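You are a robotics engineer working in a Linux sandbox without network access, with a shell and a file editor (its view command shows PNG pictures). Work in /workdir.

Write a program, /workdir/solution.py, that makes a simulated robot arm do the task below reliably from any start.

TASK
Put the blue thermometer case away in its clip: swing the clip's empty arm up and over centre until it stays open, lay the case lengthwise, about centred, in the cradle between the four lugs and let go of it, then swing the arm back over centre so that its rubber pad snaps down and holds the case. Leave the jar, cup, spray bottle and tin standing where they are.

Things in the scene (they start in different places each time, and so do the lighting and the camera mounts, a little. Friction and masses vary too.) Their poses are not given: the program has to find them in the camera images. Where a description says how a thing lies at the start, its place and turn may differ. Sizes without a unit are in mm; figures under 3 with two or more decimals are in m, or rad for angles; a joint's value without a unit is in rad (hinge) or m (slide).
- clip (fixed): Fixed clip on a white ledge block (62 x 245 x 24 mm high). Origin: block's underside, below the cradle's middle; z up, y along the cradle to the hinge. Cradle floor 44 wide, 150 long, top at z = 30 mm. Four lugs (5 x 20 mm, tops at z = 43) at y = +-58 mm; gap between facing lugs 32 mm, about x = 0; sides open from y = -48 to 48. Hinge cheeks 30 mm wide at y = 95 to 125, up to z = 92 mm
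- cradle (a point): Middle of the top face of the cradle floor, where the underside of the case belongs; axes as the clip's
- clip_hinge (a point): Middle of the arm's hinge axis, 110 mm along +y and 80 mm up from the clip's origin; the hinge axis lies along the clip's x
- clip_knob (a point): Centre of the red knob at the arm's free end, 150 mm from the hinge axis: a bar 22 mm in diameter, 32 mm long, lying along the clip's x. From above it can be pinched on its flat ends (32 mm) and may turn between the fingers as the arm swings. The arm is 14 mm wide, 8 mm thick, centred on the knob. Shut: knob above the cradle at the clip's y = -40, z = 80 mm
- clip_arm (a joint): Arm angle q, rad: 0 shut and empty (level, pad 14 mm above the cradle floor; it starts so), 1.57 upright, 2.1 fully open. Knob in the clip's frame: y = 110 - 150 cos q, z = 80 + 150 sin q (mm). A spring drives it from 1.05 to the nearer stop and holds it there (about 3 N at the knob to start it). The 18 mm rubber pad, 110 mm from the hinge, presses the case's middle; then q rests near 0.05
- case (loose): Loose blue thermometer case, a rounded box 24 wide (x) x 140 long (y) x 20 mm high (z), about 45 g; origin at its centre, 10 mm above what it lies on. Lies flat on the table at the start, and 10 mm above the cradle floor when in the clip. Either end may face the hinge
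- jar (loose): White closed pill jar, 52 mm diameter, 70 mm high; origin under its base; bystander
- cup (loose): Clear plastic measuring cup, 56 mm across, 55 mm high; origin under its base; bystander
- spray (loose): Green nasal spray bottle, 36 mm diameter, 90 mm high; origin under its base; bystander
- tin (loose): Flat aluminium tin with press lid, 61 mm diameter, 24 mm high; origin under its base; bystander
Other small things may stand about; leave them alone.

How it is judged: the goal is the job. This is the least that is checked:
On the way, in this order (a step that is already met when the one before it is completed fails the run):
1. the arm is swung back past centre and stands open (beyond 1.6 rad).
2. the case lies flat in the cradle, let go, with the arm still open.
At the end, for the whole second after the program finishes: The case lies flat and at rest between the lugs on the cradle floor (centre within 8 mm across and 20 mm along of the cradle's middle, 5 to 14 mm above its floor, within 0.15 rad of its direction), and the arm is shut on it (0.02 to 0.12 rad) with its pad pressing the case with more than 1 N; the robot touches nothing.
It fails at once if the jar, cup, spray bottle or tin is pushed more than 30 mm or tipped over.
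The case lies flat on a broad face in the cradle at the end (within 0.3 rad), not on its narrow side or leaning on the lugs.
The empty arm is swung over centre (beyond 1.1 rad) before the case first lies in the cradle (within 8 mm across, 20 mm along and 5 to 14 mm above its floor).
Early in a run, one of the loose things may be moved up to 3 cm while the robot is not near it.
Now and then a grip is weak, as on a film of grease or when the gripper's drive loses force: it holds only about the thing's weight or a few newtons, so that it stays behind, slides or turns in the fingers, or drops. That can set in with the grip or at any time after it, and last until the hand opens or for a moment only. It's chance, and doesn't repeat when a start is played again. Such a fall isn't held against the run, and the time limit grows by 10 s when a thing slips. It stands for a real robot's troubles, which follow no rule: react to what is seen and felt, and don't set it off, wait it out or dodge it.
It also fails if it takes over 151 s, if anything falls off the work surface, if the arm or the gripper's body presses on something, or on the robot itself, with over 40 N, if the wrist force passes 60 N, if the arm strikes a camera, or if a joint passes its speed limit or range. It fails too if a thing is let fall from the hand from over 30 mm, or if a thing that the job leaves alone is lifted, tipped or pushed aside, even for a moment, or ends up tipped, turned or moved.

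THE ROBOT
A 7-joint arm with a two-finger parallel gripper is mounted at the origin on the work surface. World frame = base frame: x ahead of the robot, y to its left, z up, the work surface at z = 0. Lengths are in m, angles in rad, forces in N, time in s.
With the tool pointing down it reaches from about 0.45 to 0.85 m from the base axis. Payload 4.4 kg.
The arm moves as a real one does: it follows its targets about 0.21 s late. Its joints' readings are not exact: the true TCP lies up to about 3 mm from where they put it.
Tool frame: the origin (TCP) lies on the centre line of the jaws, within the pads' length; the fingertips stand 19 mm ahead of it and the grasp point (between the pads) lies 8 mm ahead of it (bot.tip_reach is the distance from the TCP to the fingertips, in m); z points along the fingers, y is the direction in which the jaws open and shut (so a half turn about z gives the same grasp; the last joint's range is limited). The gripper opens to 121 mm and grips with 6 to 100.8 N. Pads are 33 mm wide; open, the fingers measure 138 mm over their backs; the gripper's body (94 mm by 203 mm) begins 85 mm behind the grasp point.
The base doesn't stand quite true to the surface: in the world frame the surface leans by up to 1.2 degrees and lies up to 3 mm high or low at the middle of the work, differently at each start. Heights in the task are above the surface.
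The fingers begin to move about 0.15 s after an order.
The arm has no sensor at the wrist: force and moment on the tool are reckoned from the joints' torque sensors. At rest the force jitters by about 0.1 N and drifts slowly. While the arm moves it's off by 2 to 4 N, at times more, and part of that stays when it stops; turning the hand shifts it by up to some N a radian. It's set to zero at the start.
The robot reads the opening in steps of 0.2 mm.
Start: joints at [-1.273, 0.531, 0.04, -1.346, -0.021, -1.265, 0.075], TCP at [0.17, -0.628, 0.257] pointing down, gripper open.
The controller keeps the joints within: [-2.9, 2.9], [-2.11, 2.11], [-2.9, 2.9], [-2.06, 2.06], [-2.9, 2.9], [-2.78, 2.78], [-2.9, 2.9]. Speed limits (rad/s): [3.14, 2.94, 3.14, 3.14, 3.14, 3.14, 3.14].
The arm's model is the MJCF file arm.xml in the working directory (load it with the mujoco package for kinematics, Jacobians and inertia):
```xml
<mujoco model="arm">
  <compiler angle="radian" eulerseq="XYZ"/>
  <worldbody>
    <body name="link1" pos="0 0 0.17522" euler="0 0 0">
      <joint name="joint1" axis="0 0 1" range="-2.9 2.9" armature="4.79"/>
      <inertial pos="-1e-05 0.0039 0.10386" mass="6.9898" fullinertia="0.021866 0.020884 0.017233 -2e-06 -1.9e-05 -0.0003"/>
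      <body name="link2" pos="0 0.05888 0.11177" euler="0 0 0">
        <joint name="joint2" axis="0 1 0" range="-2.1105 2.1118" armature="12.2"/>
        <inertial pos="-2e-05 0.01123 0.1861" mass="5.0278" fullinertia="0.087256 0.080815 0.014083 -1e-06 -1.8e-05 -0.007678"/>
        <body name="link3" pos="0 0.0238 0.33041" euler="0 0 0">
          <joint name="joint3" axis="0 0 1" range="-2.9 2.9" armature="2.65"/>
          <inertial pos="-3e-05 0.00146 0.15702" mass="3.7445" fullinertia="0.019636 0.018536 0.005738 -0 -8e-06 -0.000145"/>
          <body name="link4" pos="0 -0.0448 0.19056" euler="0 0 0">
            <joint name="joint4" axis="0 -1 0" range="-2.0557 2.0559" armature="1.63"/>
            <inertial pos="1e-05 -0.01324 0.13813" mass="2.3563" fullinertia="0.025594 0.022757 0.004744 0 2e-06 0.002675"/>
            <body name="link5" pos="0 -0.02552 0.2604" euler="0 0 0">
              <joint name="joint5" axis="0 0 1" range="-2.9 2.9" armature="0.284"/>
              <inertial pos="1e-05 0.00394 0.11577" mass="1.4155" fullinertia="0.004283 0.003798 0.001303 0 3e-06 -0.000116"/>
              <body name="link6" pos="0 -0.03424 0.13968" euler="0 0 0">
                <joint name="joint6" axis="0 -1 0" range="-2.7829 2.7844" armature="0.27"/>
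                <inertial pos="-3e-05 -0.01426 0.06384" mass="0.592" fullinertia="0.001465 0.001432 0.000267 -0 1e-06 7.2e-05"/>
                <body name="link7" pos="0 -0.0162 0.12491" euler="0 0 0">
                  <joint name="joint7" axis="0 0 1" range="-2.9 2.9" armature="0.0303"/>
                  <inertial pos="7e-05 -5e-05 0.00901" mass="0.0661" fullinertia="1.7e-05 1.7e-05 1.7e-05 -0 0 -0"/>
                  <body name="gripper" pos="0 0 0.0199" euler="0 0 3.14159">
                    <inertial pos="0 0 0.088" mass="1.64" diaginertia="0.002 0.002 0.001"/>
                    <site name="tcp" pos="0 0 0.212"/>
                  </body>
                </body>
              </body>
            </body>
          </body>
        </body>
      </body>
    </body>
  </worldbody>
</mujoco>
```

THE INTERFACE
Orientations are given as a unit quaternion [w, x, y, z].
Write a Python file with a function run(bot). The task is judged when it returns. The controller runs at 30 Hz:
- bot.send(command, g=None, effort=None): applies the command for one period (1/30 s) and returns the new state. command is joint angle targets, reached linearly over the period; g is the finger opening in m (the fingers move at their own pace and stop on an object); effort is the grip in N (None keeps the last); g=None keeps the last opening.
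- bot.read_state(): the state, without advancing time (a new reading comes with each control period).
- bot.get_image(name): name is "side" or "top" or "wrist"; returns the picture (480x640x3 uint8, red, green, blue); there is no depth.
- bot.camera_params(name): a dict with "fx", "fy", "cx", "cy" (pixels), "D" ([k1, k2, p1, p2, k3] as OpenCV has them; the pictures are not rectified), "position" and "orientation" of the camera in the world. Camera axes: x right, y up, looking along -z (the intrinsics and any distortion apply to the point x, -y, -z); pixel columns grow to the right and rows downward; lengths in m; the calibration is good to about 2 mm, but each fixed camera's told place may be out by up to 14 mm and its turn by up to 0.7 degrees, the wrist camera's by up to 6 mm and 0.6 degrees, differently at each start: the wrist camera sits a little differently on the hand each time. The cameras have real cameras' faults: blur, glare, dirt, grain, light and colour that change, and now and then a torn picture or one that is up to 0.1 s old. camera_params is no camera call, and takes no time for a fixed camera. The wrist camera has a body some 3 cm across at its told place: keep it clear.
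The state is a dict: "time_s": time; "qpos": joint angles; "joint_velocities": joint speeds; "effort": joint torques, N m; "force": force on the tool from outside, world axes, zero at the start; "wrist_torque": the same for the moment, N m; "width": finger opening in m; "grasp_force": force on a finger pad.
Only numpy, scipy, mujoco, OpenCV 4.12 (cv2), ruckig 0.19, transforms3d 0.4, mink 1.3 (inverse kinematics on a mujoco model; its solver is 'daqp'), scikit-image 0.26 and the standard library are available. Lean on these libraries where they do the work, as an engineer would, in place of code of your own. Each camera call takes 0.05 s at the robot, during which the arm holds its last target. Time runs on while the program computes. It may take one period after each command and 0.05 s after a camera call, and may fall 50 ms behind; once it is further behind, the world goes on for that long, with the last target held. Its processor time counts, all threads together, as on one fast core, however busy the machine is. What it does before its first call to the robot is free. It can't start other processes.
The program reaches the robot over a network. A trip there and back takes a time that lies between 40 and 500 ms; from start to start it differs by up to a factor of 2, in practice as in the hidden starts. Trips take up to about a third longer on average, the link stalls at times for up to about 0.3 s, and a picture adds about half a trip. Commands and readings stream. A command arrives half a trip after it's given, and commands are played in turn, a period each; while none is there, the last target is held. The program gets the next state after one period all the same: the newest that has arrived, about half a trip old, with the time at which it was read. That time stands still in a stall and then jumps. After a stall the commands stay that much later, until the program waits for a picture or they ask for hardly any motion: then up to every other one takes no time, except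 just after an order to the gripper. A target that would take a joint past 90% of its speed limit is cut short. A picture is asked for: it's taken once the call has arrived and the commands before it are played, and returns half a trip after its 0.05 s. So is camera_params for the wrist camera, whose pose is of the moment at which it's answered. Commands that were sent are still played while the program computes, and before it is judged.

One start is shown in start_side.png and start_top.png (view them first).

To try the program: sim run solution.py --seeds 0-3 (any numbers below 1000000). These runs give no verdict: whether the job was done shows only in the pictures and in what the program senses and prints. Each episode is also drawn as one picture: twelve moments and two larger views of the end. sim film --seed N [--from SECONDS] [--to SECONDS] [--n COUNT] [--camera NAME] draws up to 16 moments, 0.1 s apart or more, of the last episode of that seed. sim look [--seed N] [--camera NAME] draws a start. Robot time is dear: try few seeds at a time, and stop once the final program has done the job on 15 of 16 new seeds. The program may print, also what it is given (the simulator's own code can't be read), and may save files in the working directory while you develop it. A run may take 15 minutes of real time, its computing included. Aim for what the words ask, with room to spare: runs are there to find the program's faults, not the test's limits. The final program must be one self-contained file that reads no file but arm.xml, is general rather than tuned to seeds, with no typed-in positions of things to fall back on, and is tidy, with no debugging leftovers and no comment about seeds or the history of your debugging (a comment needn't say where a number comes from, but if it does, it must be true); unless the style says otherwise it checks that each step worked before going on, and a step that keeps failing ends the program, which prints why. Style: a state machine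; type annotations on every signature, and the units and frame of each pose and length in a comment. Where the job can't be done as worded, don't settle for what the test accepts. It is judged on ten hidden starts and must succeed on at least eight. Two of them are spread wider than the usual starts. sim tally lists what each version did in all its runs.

```bash
cd /workdir; ls -la; cat arm.xml | head -5; sim --help; nproc
```

View /workdir/start_side.png

View /workdir/start_top.png

```text
total 732
drwxr-xr-x  3 agent agent   4096 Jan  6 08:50 .
drwxr-xr-x 23 root  root    4096 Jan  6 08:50 ..
-rw-r--r--  1 agent agent   2417 Jan  1  1970 arm.xml
drwxr-xr-x  2 agent agent   4096 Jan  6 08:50 pics
-rw-r--r--  1 agent agent 291103 Jan  1  1970 start_side.png
-rw-r--r--  1 agent agent 436249 Jan  1  1970 start_top.png
<mujoco model="arm">
  <compiler angle="radian" eulerseq="XYZ"/>
  <worldbody>
    <body name="link1" pos="0 0 0.17522" euler="0 0 0">
      <joint name="joint1" axis="0 0 1" range="-2.9 2.9" armature="4.79"/>
usage: sim [-h] {run,look,film,tally} ...

positional arguments:
  {run,look,film,tally}

options:
  -h, --help            show this help message and exit
4
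```

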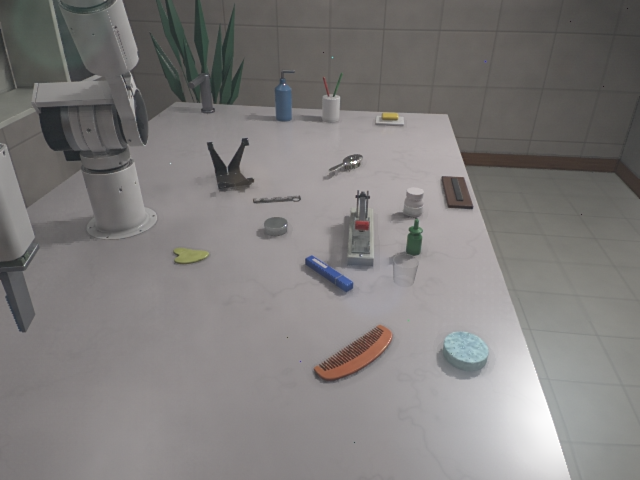

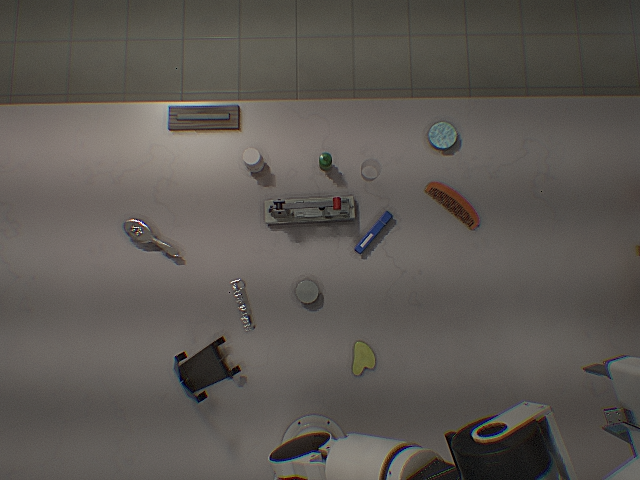

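```bash
cd /workdir; for c in run look film tally; do sim $c --help; done; ls pics; for s in 1 2 3 4 5 6; do sim look --seed $s; done; ls pics
```

```text
usage: sim run [-h] [--seeds SEEDS] [--film] program

positional arguments:
  program

options:
  -h, --help     show this help message and exit
  --seeds SEEDS
  --film
usage: sim look [-h] [--seed SEED] [--camera CAMERA]

options:
  -h, --help       show this help message and exit
  --seed SEED
  --camera CAMERA
usage: sim film [-h] [--seed SEED] [--from START] [--to STOP] [--n N]
                [--camera CAMERA]

options:
  -h, --help       show this help message and exit
  --seed SEED
  --from START
  --to STOP
  --n N
  --camera CAMERA
usage: sim tally [-h] [program]

positional arguments:
  program

options:
  -h, --help  show this help message and exit
picture: /workdir/pics/look_1.png
picture: /workdir/pics/look_2.png
picture: /workdir/pics/look_3.png
picture: /workdir/pics/look_4.png
picture: /workdir/pics/look_5.png
picture: /workdir/pics/look_6.png
look_1.png
look_2.png
look_3.png
look_4.png
look_5.png
look_6.png
```

```bash
cd /workdir; python -c "
import cv2
for s in range(1,7): print(cv2.imread(f'pics/look_{s}.png').shape)"
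```

View /workdir/pics/look_1.png

```text
(480, 640, 3)
(480, 640, 3)
(480, 640, 3)
(480, 640, 3)
(480, 640, 3)
(480, 640, 3)
```

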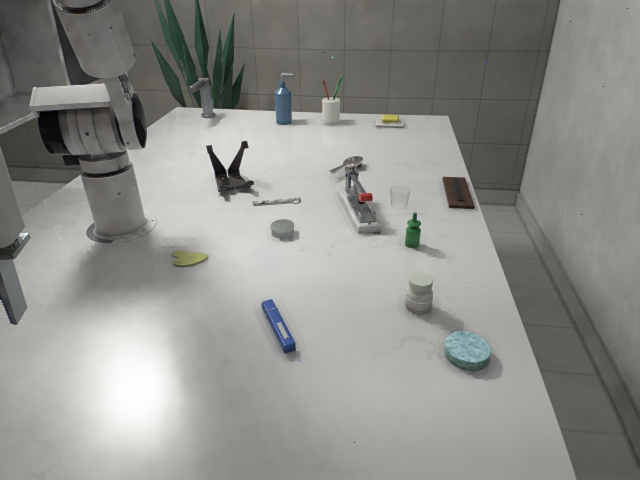

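```bash
cd /workdir; mkdir -p d; for s in $(seq 0 23); do sim look --seed $s --camera top >/dev/null; f=$(ls -t pics/*.png | head -1); cp $f d/top_$s.png; done; ls pics; sim look --seed 0 --camera wrist; python -c "
import cv2,numpy as np
for k in range(2):
  ims=[cv2.imread(f'd/top_{s}.png')[70:400,90:570] for s in range(12*k,12*k+12)]
  cv2.imwrite(f'd/tile{k}.png',np.vstack([np.hstack(ims[i*4:i*4+4]) for i in range(3)]))"
```

View /workdir/d/tile0.png

View /workdir/d/tile1.png

```text
look_1.png
look_10.png
look_11.png
look_12.png
look_13.png
look_14.png
look_15.png
look_16.png
look_17.png
look_18.png
look_19.png
look_2.png
look_20.png
look_21.png
look_22.png
look_23.png
look_24.png
look_25.png
look_26.png
look_27.png
look_28.png
look_29.png
look_3.png
look_30.png
look_4.png
look_5.png
look_6.png
look_7.png
look_8.png
look_9.png
picture: /workdir/pics/look_31.png
```

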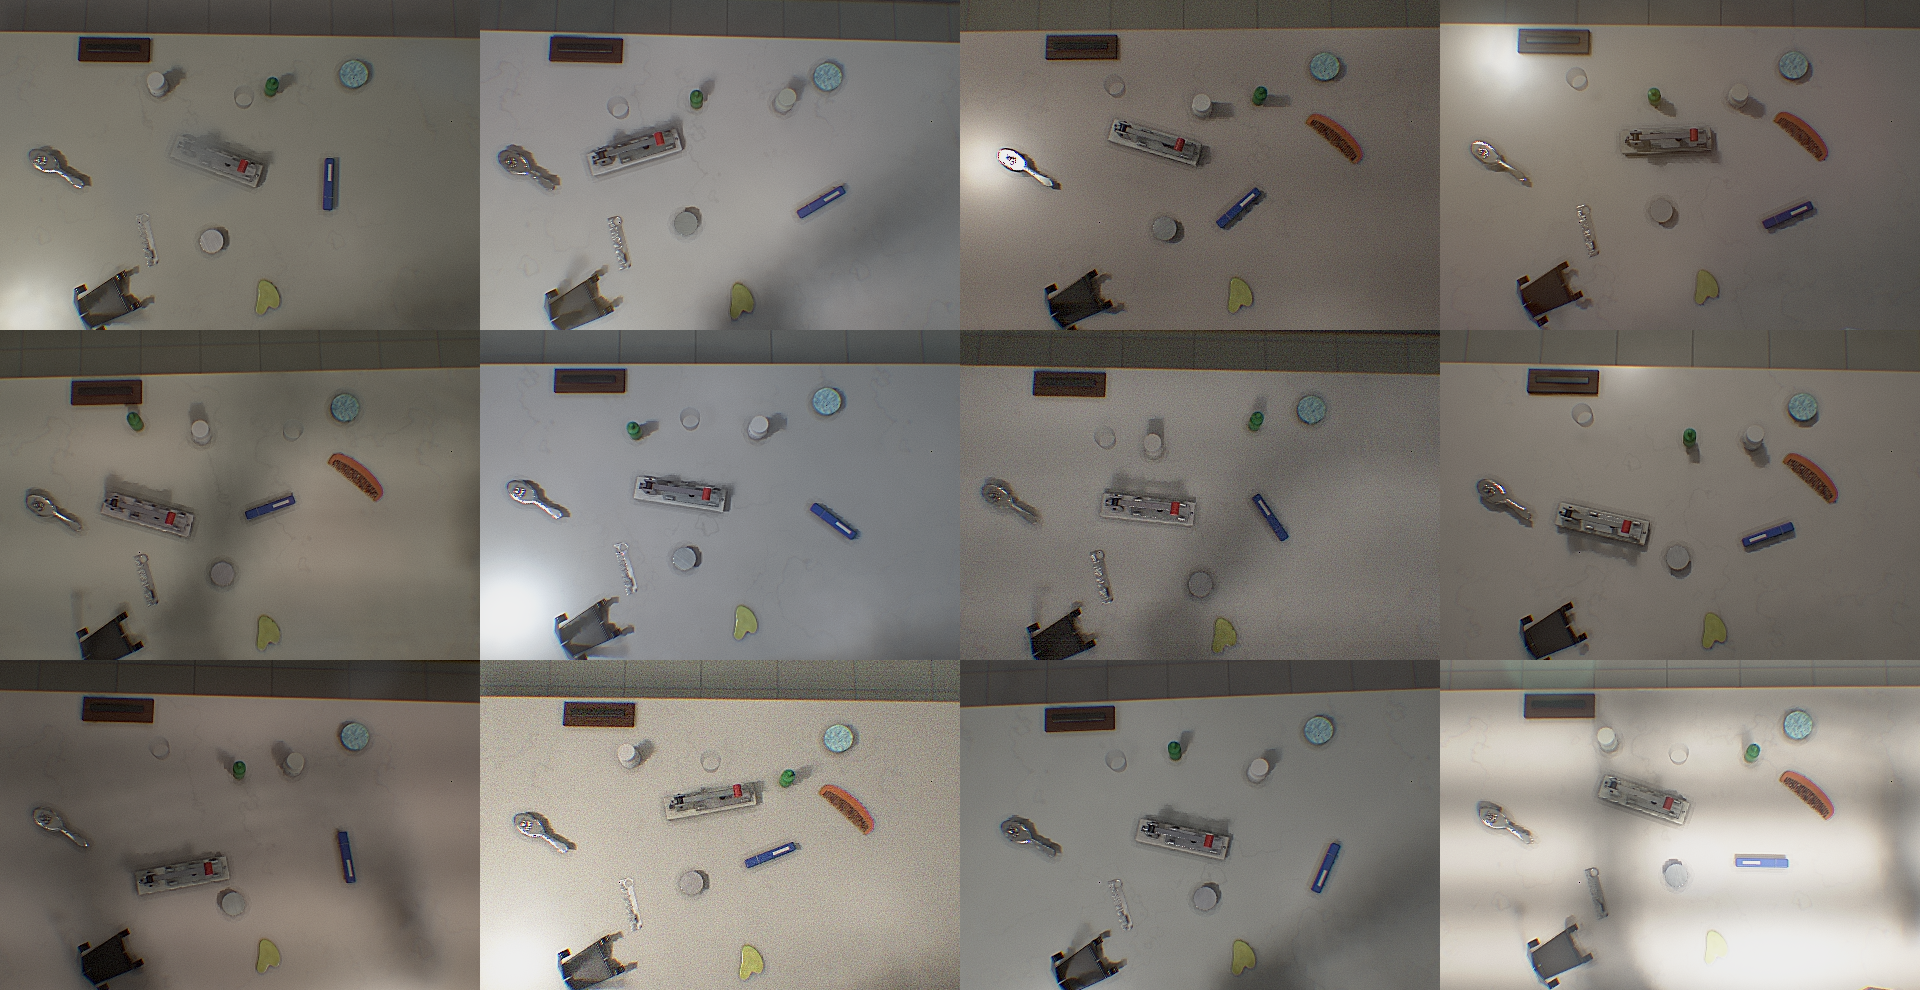

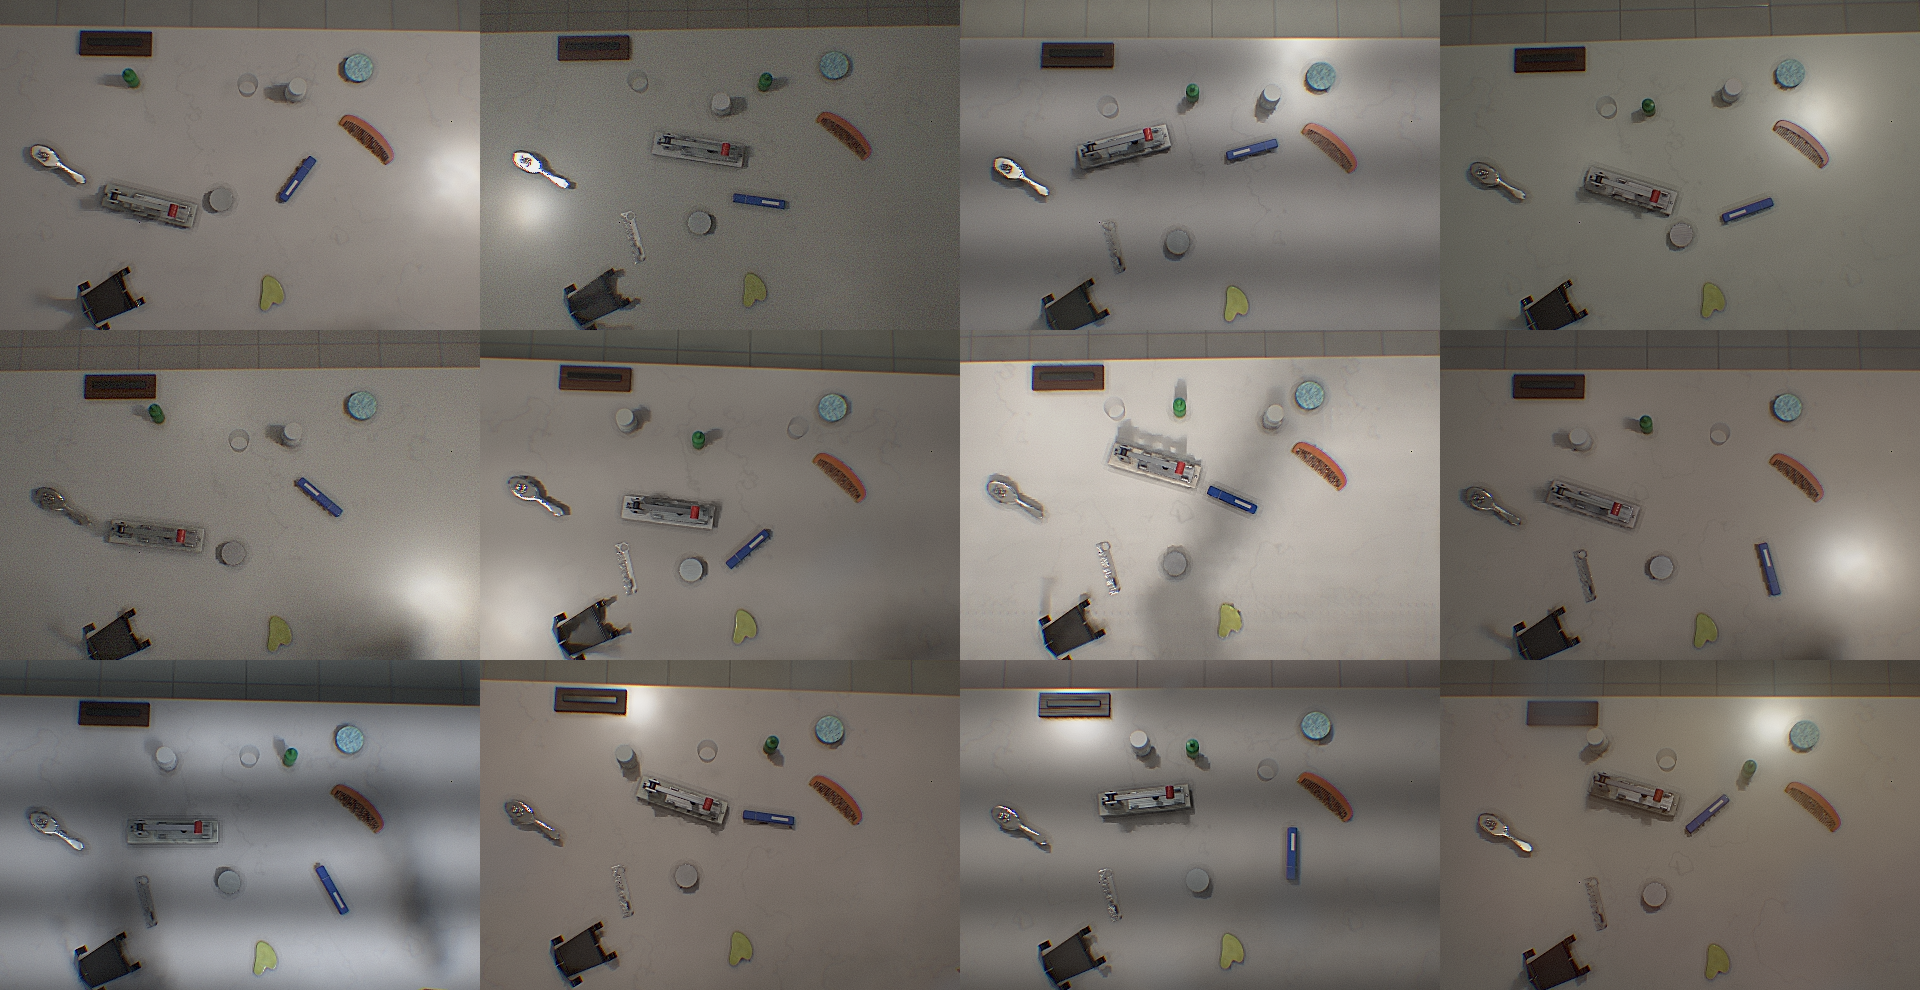

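View /workdir/pics/look_31.png

```bash
cd /workdir; cat > probe0.py <<'E'
import numpy as np, mujoco, time
def run(bot):
    np.set_printoptions(precision=4,suppress=True)
    s=bot.read_state(); print(s, bot.tip_reach, [a for a in dir(bot) if not a.startswith('_')])
    for n in ['side','top','wrist']:
        print(n,bot.camera_params(n), bot.read_state()['time_s'])
    m=mujoco.MjModel.from_xml_path('arm.xml'); d=mujoco.MjData(m); d.qpos[:]=s['qpos']; mujoco.mj_forward(m,d)
    R=d.site_xmat[0].reshape(3,3); p=d.site_xpos[0]; print(p,R)
    c=bot.camera_params('wrist'); Rc=np.zeros(9); mujoco.mju_quat2Mat(Rc,np.array(c['orientation'],float))
    print(R.T@(np.array(c['position'])-p), R.T@Rc.reshape(3,3))
    for i in range(3):
        bot.get_image('wrist'); print(bot.read_state()['time_s'])
E
sim run probe0.py --seeds 0
```

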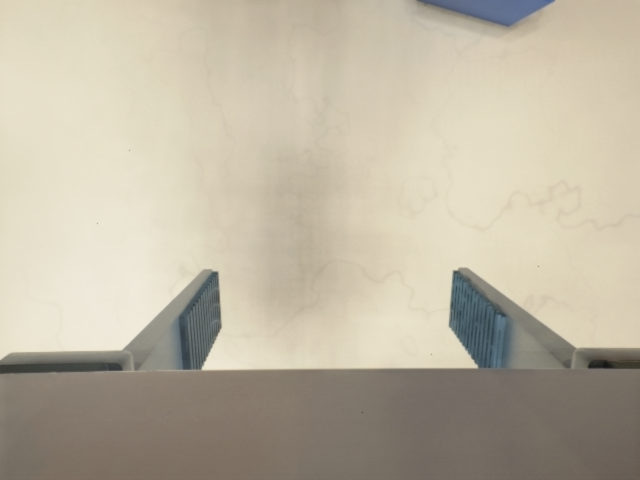

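```text
seed 0: ran (4.77 s)
  peaks (forces smoothed over 0.04 s; joint_speed as a share of its limit): {'wrist_N': 0.03, 'joint_speed': 0.0}
  printed:
    {'time_s': 0.0, 'qpos': array([-1.2727,  0.5312,  0.0404, -1.3465, -0.0213, -1.2651,  0.0754]), 'joint_velocities': array([-0.0037, -0.0016, -0.003 , -0.    ,  0.0015,  0.0057,  0.0006]), 'effort': array([ -0.261 , -49.3532,  -2.1188,  16.7993,  -1.0606,   0.0127,
             0.0603]), 'force': array([0., 0., 0.]), 'wrist_torque': array([-0.0027, -0.0018, -0.0041]), 'grasp_force': 0.0, 'width': 0.1212} 0.019 ['IKError', 'camera_params', 'get_image', 'read_state', 'send', 'tip_reach']
    side {'fx': 478.3, 'fy': 478.3, 'cx': 323.5, 'cy': 212.7, 'D': array([ 0.16, -0.22,  0.  ,  0.  ,  0.  ]), 'position': array([ 0.6508, -1.0488,  0.6227]), 'orientation': array([0.8577, 0.5121, 0.0302, 0.0336])} 0.0
    top {'fx': 463.7066666666666, 'fy': 463.8733333333333, 'cx': 321.42, 'cy': 239.59333333333333, 'D': array([ 0.0087, -0.0566, -0.0003,  0.0001,  0.0376]), 'position': array([ 0.3794, -0.0519,  1.2534]), 'orientation': array([ 0.7067,  0.0569, -0.0486, -0.7036])} 0.0
    wrist {'fx': 422.1333333333333, 'fy': 422.1333333333333, 'cx': 316.56666666666666, 'cy': 239.63333333333333, 'D': array([0.043, 0.   , 0.   , 0.   , 0.   ]), 'position': array([ 0.1986, -0.7033,  0.4493]), 'orientation': array([-0.1301,  0.0168, -0.1234,  0.9837])} 0.2667
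    [ 0.1695 -0.6272  0.2572] [[ 0.2609 -0.9654 -0.0001]
     [-0.9654 -0.2609  0.0007]
     [-0.0007 -0.0001 -1.    ]]
    [ 0.081  -0.0083 -0.1921] [[-0.0008  0.9692  0.2463]
     [ 1.      0.001  -0.0008]
     [-0.001   0.2463 -0.9692]]
    1.6
    2.375
    3.2333
1 run
```

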